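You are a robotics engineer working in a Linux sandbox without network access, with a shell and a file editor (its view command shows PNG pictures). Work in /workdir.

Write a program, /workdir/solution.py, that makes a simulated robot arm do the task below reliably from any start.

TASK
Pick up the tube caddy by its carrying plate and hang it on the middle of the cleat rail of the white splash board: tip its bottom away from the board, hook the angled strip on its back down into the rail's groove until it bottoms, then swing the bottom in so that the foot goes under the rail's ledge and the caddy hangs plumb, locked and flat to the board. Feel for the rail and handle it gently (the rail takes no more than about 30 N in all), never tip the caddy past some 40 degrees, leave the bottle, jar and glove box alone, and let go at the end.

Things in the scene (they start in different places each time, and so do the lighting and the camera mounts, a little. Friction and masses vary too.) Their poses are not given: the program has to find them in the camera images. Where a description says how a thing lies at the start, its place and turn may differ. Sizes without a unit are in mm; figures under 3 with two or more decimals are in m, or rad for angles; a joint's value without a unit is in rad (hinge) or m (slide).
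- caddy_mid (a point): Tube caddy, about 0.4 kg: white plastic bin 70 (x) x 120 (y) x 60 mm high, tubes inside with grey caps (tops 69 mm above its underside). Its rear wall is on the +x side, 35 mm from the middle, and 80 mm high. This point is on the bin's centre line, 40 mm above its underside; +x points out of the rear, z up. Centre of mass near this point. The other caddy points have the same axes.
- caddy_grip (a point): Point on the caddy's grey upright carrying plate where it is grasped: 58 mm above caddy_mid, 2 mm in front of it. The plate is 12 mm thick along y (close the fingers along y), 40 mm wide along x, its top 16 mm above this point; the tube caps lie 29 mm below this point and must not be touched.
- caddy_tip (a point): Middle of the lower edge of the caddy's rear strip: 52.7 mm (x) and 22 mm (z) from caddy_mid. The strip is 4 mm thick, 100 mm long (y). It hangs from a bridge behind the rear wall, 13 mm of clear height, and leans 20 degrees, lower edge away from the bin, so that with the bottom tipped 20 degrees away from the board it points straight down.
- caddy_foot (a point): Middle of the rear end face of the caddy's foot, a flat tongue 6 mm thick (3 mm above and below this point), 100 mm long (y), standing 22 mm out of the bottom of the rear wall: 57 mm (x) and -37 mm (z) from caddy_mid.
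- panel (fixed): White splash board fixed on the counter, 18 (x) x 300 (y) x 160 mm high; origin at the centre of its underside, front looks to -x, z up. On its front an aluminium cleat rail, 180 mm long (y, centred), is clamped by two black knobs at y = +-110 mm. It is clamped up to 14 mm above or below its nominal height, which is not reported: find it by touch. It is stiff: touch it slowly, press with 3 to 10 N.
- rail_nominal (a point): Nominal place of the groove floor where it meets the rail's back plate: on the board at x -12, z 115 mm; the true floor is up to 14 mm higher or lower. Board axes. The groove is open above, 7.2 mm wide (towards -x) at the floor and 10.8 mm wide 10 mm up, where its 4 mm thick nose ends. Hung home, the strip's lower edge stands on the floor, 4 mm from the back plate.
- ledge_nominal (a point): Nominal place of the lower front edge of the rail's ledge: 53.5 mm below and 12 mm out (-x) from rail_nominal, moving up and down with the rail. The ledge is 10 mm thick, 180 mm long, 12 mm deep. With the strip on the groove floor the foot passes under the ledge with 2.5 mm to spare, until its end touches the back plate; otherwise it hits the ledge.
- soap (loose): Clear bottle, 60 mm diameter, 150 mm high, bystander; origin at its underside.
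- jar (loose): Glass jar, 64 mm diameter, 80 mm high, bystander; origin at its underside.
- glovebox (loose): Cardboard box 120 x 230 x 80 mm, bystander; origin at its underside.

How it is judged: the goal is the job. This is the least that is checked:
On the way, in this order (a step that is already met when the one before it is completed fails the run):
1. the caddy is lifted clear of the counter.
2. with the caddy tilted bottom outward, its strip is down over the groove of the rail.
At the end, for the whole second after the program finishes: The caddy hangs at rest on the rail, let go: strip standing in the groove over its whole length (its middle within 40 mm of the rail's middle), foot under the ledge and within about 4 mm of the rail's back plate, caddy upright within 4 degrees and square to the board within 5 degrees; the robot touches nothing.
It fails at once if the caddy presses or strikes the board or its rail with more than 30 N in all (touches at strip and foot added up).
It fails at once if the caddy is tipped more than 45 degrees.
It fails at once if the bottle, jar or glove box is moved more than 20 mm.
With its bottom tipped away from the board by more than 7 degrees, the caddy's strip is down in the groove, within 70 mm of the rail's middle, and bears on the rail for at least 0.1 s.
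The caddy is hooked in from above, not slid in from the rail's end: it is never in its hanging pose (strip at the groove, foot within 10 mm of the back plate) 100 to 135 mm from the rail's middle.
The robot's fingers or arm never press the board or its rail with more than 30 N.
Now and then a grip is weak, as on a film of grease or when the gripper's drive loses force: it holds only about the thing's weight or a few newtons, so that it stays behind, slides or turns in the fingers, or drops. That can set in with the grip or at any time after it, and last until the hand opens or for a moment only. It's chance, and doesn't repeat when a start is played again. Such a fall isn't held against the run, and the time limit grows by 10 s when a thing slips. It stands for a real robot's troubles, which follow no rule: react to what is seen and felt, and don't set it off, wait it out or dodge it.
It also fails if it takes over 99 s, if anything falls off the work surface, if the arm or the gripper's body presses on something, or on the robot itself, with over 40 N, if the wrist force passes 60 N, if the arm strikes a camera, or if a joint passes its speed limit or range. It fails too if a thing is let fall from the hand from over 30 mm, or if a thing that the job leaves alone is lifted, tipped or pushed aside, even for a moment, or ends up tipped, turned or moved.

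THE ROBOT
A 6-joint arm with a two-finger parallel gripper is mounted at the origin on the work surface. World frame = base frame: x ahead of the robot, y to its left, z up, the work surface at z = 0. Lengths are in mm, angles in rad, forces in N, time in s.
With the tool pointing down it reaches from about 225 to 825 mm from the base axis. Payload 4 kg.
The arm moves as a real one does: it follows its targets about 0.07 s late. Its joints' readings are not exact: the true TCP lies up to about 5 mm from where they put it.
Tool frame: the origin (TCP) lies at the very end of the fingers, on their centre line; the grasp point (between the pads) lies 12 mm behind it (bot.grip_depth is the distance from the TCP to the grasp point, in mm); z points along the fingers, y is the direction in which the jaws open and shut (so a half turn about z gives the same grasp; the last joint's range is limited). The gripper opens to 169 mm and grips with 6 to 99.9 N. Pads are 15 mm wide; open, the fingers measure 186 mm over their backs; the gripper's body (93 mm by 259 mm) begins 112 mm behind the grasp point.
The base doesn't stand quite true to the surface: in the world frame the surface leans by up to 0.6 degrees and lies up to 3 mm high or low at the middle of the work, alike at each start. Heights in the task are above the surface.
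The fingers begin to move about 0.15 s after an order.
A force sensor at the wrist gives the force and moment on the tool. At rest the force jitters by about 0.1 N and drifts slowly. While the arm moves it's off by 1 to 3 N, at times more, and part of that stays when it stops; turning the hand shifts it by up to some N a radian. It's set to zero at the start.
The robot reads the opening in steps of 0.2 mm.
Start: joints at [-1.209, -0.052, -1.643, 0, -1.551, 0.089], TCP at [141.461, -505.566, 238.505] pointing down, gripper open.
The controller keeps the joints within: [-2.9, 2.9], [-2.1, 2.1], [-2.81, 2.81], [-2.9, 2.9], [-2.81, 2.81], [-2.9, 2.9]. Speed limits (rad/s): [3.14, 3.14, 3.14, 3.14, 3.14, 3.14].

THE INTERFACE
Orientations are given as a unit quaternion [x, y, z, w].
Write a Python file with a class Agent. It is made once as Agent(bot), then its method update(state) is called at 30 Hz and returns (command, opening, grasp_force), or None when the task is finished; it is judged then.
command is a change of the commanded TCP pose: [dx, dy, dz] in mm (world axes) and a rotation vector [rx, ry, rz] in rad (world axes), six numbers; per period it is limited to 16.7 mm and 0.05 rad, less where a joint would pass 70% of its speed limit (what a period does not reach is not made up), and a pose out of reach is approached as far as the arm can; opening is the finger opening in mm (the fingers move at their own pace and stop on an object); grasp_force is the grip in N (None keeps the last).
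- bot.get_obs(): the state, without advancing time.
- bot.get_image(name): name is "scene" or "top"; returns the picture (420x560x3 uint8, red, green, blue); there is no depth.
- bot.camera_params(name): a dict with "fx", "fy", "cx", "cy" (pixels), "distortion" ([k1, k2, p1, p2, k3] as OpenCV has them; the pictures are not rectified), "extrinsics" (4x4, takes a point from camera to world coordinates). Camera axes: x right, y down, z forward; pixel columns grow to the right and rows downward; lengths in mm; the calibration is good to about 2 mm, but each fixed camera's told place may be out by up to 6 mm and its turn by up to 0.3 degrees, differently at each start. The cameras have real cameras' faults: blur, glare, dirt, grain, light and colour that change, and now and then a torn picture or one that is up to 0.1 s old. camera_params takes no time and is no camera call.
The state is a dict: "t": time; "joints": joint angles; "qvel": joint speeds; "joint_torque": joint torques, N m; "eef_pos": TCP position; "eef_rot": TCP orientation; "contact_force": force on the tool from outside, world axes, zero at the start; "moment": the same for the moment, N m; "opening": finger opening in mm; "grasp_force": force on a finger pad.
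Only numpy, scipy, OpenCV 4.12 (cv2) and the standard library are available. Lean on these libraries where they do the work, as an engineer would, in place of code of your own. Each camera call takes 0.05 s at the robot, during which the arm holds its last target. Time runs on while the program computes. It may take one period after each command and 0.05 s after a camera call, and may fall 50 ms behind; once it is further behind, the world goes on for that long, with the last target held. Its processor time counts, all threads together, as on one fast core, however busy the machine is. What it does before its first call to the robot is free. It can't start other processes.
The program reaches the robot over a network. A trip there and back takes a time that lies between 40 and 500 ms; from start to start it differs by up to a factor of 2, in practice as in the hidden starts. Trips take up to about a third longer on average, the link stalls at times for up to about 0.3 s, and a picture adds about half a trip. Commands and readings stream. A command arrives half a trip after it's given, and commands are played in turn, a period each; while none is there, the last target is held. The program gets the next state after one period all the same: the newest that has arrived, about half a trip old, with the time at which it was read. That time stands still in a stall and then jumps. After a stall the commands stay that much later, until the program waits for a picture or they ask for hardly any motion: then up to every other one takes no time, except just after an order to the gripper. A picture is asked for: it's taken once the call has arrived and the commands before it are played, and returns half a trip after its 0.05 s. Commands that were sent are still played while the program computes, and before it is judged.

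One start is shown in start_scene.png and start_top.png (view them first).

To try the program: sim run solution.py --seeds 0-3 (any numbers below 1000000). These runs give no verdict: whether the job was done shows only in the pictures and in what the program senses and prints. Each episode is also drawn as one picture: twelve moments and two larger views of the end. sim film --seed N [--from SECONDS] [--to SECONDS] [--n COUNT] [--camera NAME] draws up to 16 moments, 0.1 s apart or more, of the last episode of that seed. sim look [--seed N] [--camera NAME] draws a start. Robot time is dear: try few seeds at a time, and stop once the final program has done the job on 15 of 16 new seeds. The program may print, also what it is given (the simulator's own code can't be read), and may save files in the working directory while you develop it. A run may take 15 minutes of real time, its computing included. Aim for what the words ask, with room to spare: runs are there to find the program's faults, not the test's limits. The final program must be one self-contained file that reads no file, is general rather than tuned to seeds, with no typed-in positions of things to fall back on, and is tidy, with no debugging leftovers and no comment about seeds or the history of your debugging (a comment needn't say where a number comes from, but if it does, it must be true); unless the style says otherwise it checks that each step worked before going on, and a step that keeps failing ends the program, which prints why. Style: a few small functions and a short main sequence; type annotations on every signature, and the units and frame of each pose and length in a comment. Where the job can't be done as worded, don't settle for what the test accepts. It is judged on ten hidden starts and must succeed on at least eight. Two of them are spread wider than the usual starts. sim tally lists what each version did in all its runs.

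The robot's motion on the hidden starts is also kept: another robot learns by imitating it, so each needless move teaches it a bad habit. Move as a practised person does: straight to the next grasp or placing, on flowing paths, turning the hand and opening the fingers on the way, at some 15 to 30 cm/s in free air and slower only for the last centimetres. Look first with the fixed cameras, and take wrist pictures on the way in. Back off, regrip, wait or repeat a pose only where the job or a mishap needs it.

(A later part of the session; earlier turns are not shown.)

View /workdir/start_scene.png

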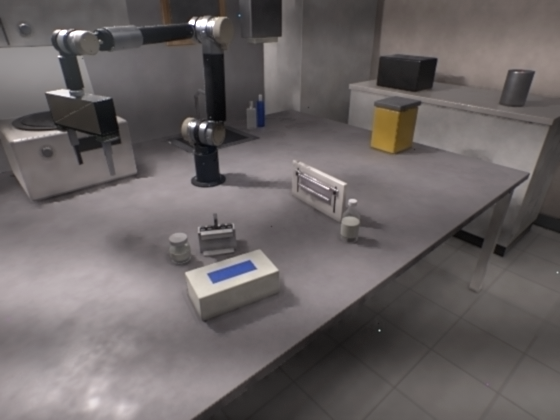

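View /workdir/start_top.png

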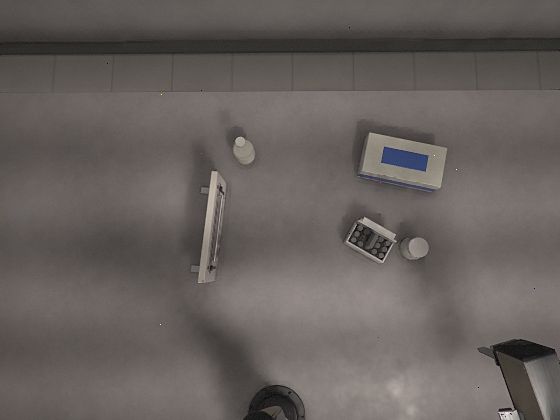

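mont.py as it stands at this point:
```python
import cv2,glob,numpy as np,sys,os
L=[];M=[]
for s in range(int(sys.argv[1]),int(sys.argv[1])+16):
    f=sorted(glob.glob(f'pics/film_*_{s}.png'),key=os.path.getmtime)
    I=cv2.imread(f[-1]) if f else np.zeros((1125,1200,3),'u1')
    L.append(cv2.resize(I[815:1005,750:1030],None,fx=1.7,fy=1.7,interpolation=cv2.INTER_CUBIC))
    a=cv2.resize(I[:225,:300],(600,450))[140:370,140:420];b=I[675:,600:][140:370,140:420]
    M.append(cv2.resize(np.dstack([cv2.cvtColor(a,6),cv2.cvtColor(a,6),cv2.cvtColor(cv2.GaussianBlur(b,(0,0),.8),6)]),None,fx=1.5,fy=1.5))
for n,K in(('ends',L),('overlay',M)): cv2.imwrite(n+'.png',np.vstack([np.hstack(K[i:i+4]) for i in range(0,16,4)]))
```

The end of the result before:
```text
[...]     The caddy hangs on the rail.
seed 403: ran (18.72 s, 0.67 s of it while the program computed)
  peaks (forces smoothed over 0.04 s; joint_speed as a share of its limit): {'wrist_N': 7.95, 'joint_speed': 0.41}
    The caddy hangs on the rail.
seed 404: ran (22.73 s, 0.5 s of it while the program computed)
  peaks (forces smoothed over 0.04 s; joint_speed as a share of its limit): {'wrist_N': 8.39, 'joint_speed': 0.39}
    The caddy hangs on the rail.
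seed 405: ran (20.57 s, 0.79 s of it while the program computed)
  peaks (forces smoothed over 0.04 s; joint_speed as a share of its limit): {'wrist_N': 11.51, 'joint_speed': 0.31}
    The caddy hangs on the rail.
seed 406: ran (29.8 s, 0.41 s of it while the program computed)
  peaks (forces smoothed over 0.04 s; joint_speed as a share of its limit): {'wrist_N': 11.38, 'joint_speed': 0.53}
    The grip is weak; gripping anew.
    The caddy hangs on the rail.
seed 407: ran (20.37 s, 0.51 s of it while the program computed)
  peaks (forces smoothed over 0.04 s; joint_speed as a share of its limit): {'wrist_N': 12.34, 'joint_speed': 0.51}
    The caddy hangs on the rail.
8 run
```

```bash
cd /workdir; sim run solution.py --seeds 408-415 | grep -v -e drawn -e printed:; python3 mont.py 400; sim tally | tail -8; python3 - <<'E'
import ast
t=ast.parse(open('solution.py').read())
print([f.name for f in ast.walk(t) if isinstance(f,ast.FunctionDef) and (f.returns is None or any(a.annotation is None and a.arg!='self' for a in f.args.args))])
E
grep -n -i -E "seed|debug|pickle|open\(" solution.py; wc -l solution.py; sed -n 1,50p solution.py
```

View /workdir/ends.png

View /workdir/overlay.png

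```text
seed 408: ran (21.2 s, 0.49 s of it while the program computed)
  peaks (forces smoothed over 0.04 s; joint_speed as a share of its limit): {'wrist_N': 8.7, 'joint_speed': 0.37}
    The caddy hangs on the rail.
seed 409: ran (20.56 s, 0.58 s of it while the program computed)
  peaks (forces smoothed over 0.04 s; joint_speed as a share of its limit): {'wrist_N': 10.78, 'joint_speed': 0.22}
    The caddy hangs on the rail.
seed 410: ran (21.62 s, 0.5 s of it while the program computed)
  peaks (forces smoothed over 0.04 s; joint_speed as a share of its limit): {'wrist_N': 8.17, 'joint_speed': 0.59}
    The caddy hangs on the rail.
seed 411: ran (20.02 s, 0.57 s of it while the program computed)
  peaks (forces smoothed over 0.04 s; joint_speed as a share of its limit): {'wrist_N': 7.02, 'joint_speed': 0.24}
    The caddy hangs on the rail.
seed 412: ran (94.07 s, 0.47 s of it while the program computed)
  peaks (forces smoothed over 0.04 s; joint_speed as a share of its limit): {'wrist_N': 9.88, 'joint_speed': 0.41}
    Mishap: the strip did not meet the back of the rail where it should.
    Mishap: the strip did not meet the back of the rail where it should.
    Mishap: the strip did not meet the back of the rail where it should.
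    Mishap: the strip did not meet the back of the rail where it should.
    Mishap: the strip did not meet the back of the rail where it should.
    Stopped: the caddy does not hang after 5 attempts.
seed 413: ran (22.33 s, 0.57 s of it while the program computed)
  peaks (forces smoothed over 0.04 s; joint_speed as a share of its limit): {'wrist_N': 8.22, 'joint_speed': 0.59}
    The caddy hangs on the rail.
seed 414: ran (20.59 s, 0.42 s of it while the program computed)
  peaks (forces smoothed over 0.04 s; joint_speed as a share of its limit): {'wrist_N': 10.75, 'joint_speed': 0.57}
    The caddy hangs on the rail.
seed 415: ran (22.4 s, 0.53 s of it while the program computed)
  peaks (forces smoothed over 0.04 s; joint_speed as a share of its limit): {'wrist_N': 7.09, 'joint_speed': 0.42}
    The caddy hangs on the rail.
8 run
version 18, f2.py: 1 runs, on seeds 41; peak wrist force 8 N, highest fall 2 mm, largest shift of a thing to be left alone 13 mm
version 19, f3.py: 1 runs, on seeds 42; peak wrist force 15 N, highest fall 3 mm, largest shift of a thing to be left alone 0 mm
version 20, f3.py: 1 runs, on seeds 42; peak wrist force 20 N, highest fall 1 mm, largest shift of a thing to be left alone 0 mm
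version 21, dev.py: 4 runs, on seeds 50-53; peak wrist force 12 N, highest fall 1 mm, largest shift of a thing to be left alone 0 mm
version 22, solution.py: 16 runs, on seeds 200-215; peak wrist force 12 N, highest fall 2 mm, largest shift of a thing to be left alone 14 mm
version 23, dev.py: 1 runs, on seeds 203; peak wrist force 9 N, highest fall 1 mm, largest shift of a thing to be left alone 0 mm
version 24, solution.py: 16 runs, on seeds 300-315; peak wrist force 13 N, highest fall 2 mm, largest shift of a thing to be left alone 0 mm
version 25, solution.py as it stands: 17 runs, on seeds 301,400-415; peak wrist force 12 N, highest fall 1 mm, largest shift of a thing to be left alone 0 mm
[]
725 solution.py
"""Hang the tube caddy on the cleat rail of the splash board.

The fixed cameras give the caddy, the board and a first guess of the rail's height. The hand
carries the caddy over, tilted; it feels for the back of the rail, then for the groove's floor,
and swings the caddy in about the strip's edge while pressing lightly on that floor.

Lengths are in mm, angles in rad, forces in N, times in s.
"""
from __future__ import annotations

from collections import deque
from typing import Any, Callable, Generator, Iterator

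import cv2
import numpy as np
from scipy.ndimage import convolve1d
from scipy.optimize import least_squares
from scipy.spatial.transform import Rotation as Rot

Array = np.ndarray
Pose = np.ndarray                   # 4x4 transform, translation in mm
Face = tuple[Array, Array, str]     # corners (mm), outward normal, name of its shade
Steps = Generator[Array, None, Any]  # yields one arm command per period

PERIOD = 1 / 30                     # s
GRIP = np.array([-2.0, 0, 58])      # mm, caddy frame: grasp point on the carrying plate
TIP = np.array([52.7, 0, 22])       # mm, caddy frame: lower edge of the strip
FLOOR = 115.0                       # mm, board frame: nominal z of the groove's floor
HOME_X = -16.0                      # mm, board frame: x of the strip's edge when hung
BACK_X = -14.0                      # mm, board frame: x of the strip's edge against the rail's back
TILT = np.radians(20)               # tilt at which the strip points straight down
SETTLE = np.radians(4)              # tilt at which the caddy is left to settle against the rail
HOVER = 20.0                        # mm, the strip's edge comes in this far above the floor
STANDOFF = -28.0                    # mm, board frame: x of the strip's edge where feeling starts
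CLEAR_X = -125.0                    # mm, board frame: grasp point x at which the caddy may turn
CARRY_Z = 215.0                     # mm, world: grasp point height that clears jar and glove box
OVER_Z = 275.0                      # mm, world: grasp point height that clears the bottle too
OPEN = 48.0                         # mm, finger opening around the plate
SQUEEZE = 90.0                      # N, keeps the plate from turning in the pads
PRESS = 6.0                         # N, on the groove's floor during the swing
FAST = 280.0                        # mm/s in free air
TURN = 1.4                          # rad/s in free air
HAND_EYE = np.array([1.0, -4.3, 0])  # mm, world: the arm's idea of a place minus the camera's (by touch)
CELL = 3.0                          # mm, grid on which the top picture is searched
ATTEMPTS = 5


class Mishap(Exception):
    """A step did not work; the text says why."""
```

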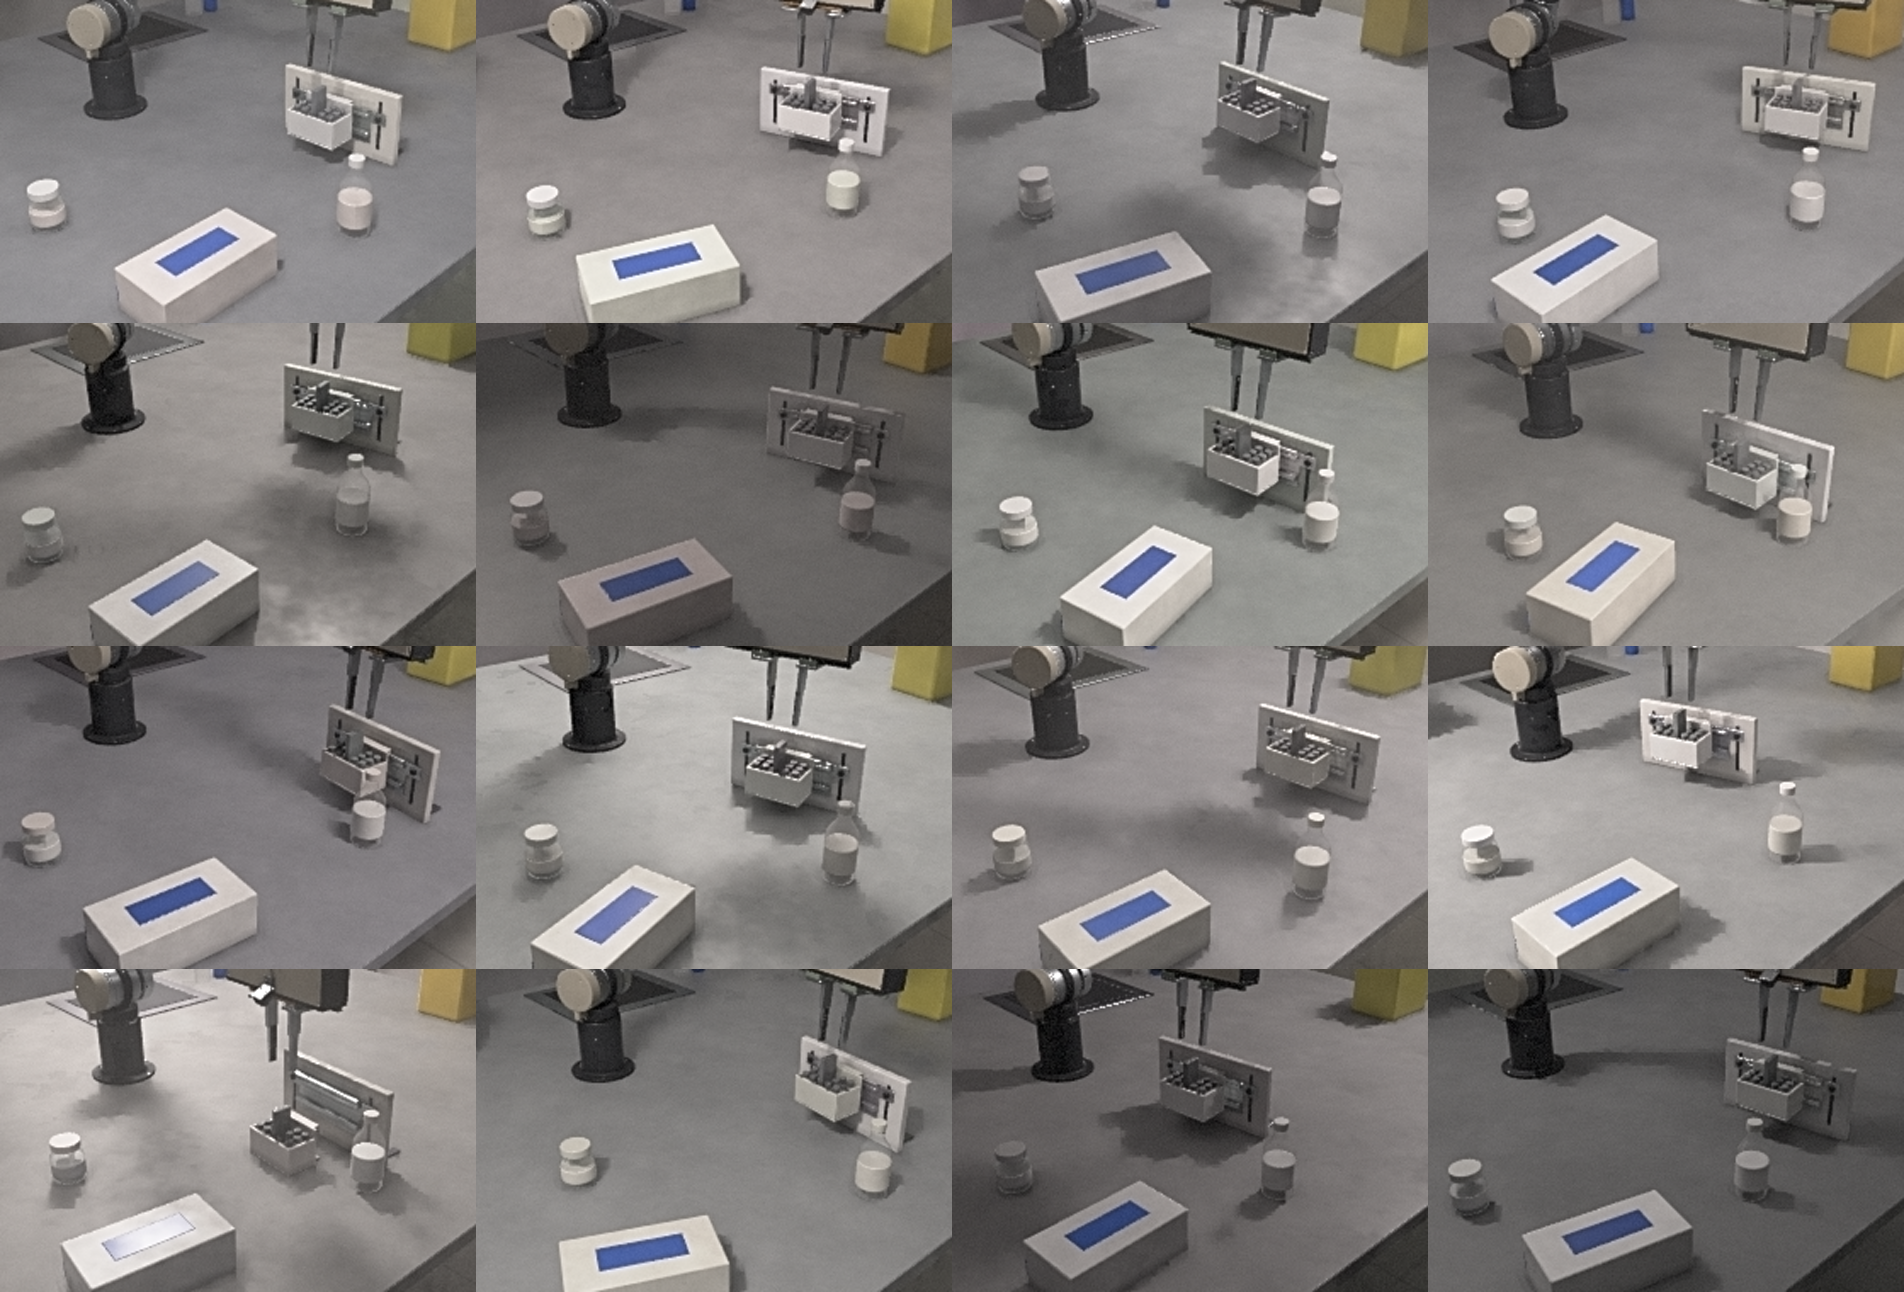

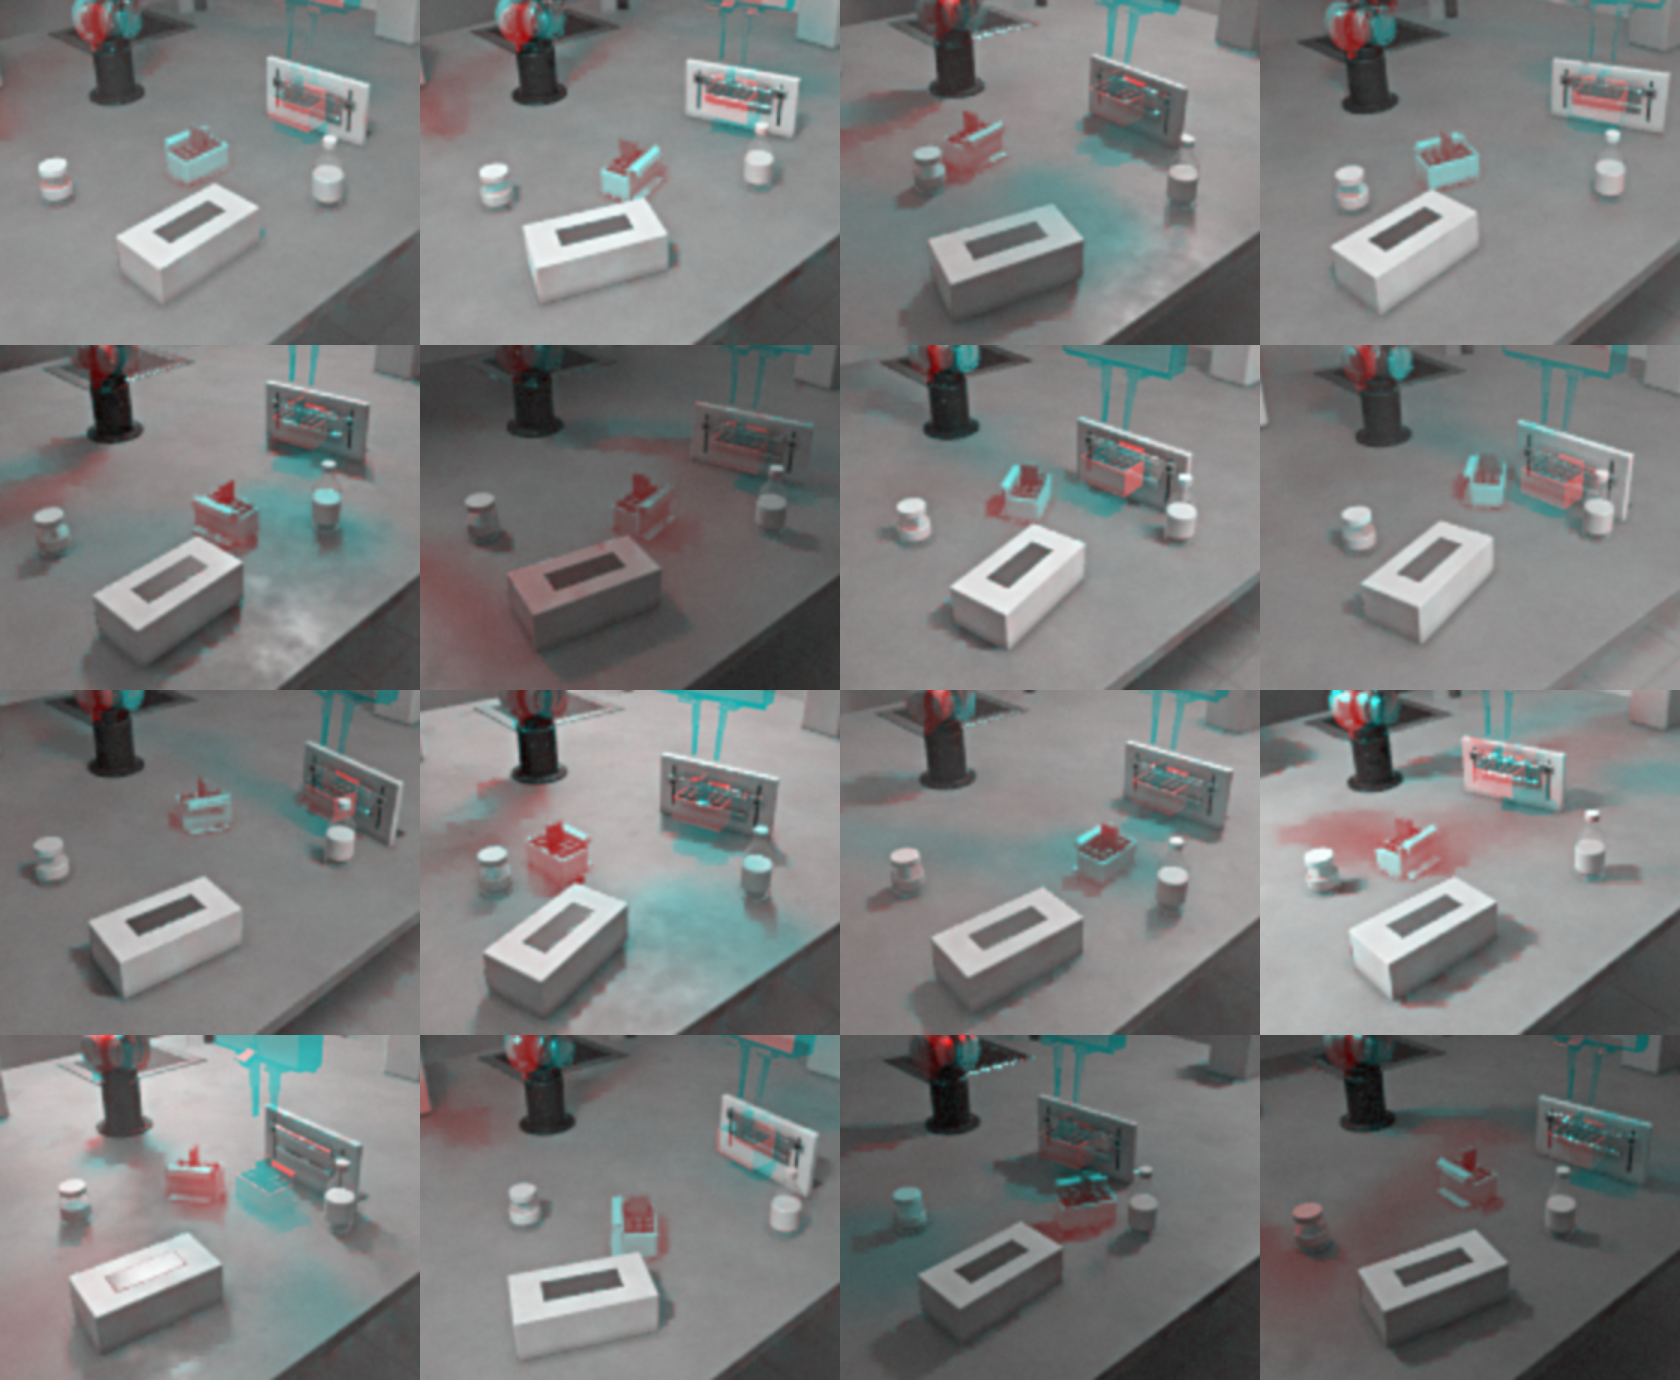

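```bash
cd /workdir; sim tally | cut -c1-190; a=$(sim look --seed 412 | awk '{print $2}'); b=$(sim look --seed 412 --camera top | awk '{print $2}'); c=$(sim film --seed 412 --from 8 --to 13 --n 4 | awk '{print $2}'); python3 - $a $b $c <<'E'
import cv2,sys,numpy as np
a,b,c=[cv2.imread(f) for f in sys.argv[1:]]
z=lambda I:cv2.resize(I,(640,640),interpolation=cv2.INTER_CUBIC)
P=[z(c[y+170:y+300,x+270:x+400]) for y in(0,450) for x in(0,600)]
cv2.imwrite('d.png',np.vstack([np.hstack([z(a[150:260,270:380]),z(b[100:260,180:340]),P[0]]),np.hstack(P[1:])]))
E
```

View /workdir/d.png

```text
versions 1-13: 36 runs
version 14, dev.py: 6 runs, on seeds 30-35; peak wrist force 12 N, highest fall 1 mm, largest shift of a thing to be left alone 0 mm
version 15, solution.py: 8 runs, on seeds 100-107; peak wrist force 12 N, highest fall 1 mm, largest shift of a thing to be left alone 0 mm
version 16, dev.py: 2 runs, on seeds 102,106; peak wrist force 9 N, highest fall 1 mm, largest shift of a thing to be left alone 0 mm
version 17, f1.py: 1 runs, on seeds 40; peak wrist force 8 N, highest fall 1 mm, largest shift of a thing to be left alone 0 mm
version 18, f2.py: 1 runs, on seeds 41; peak wrist force 8 N, highest fall 2 mm, largest shift of a thing to be left alone 13 mm
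version 19, f3.py: 1 runs, on seeds 42; peak wrist force 15 N, highest fall 3 mm, largest shift of a thing to be left alone 0 mm
version 20, f3.py: 1 runs, on seeds 42; peak wrist force 20 N, highest fall 1 mm, largest shift of a thing to be left alone 0 mm
version 21, dev.py: 4 runs, on seeds 50-53; peak wrist force 12 N, highest fall 1 mm, largest shift of a thing to be left alone 0 mm
version 22, solution.py: 16 runs, on seeds 200-215; peak wrist force 12 N, highest fall 2 mm, largest shift of a thing to be left alone 14 mm
version 23, dev.py: 1 runs, on seeds 203; peak wrist force 9 N, highest fall 1 mm, largest shift of a thing to be left alone 0 mm
version 24, solution.py: 16 runs, on seeds 300-315; peak wrist force 13 N, highest fall 2 mm, largest shift of a thing to be left alone 0 mm
version 25, solution.py as it stands: 17 runs, on seeds 301,400-415; peak wrist force 12 N, highest fall 1 mm, largest shift of a thing to be left alone 0 mm
```

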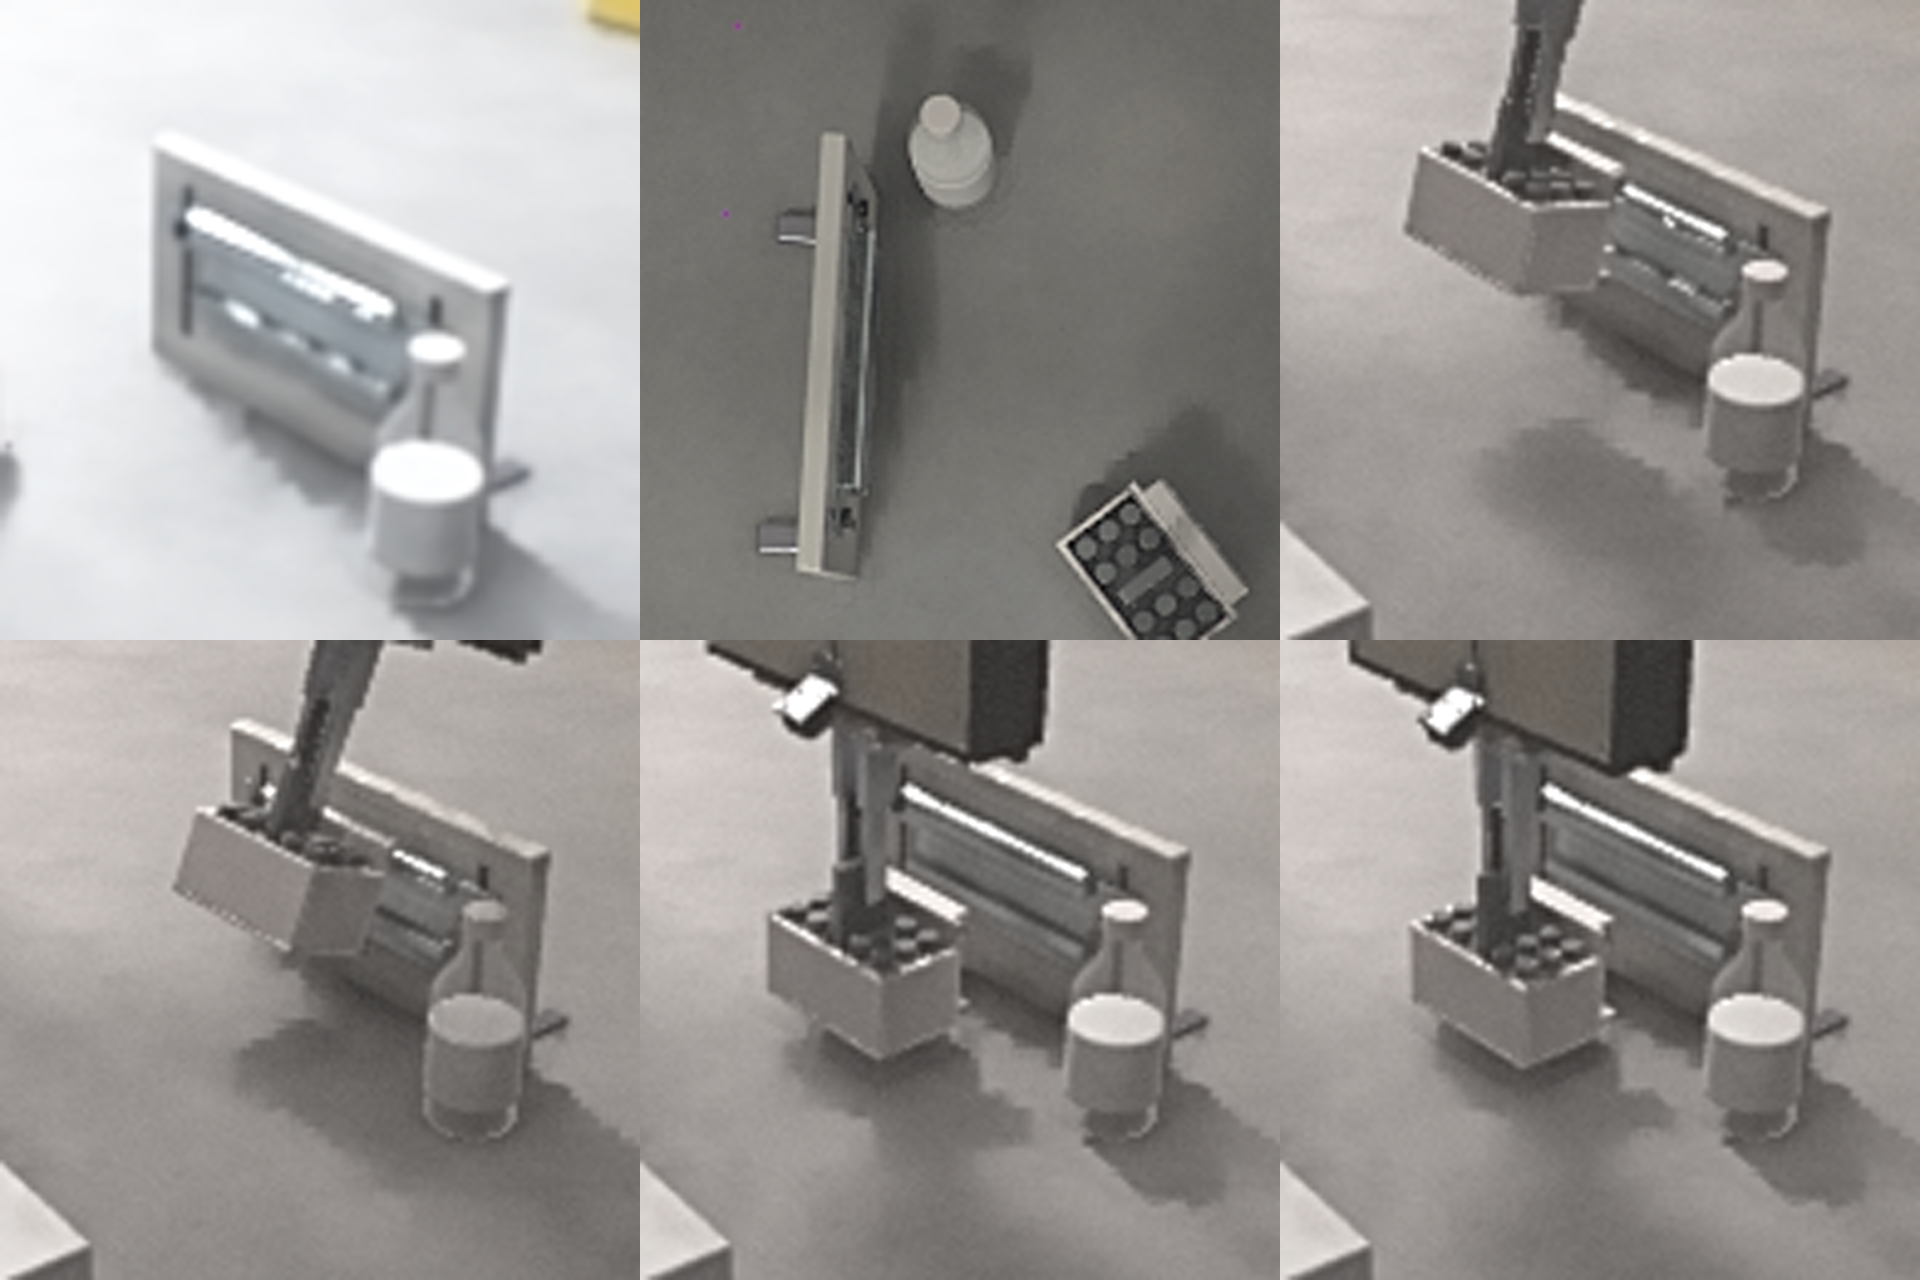

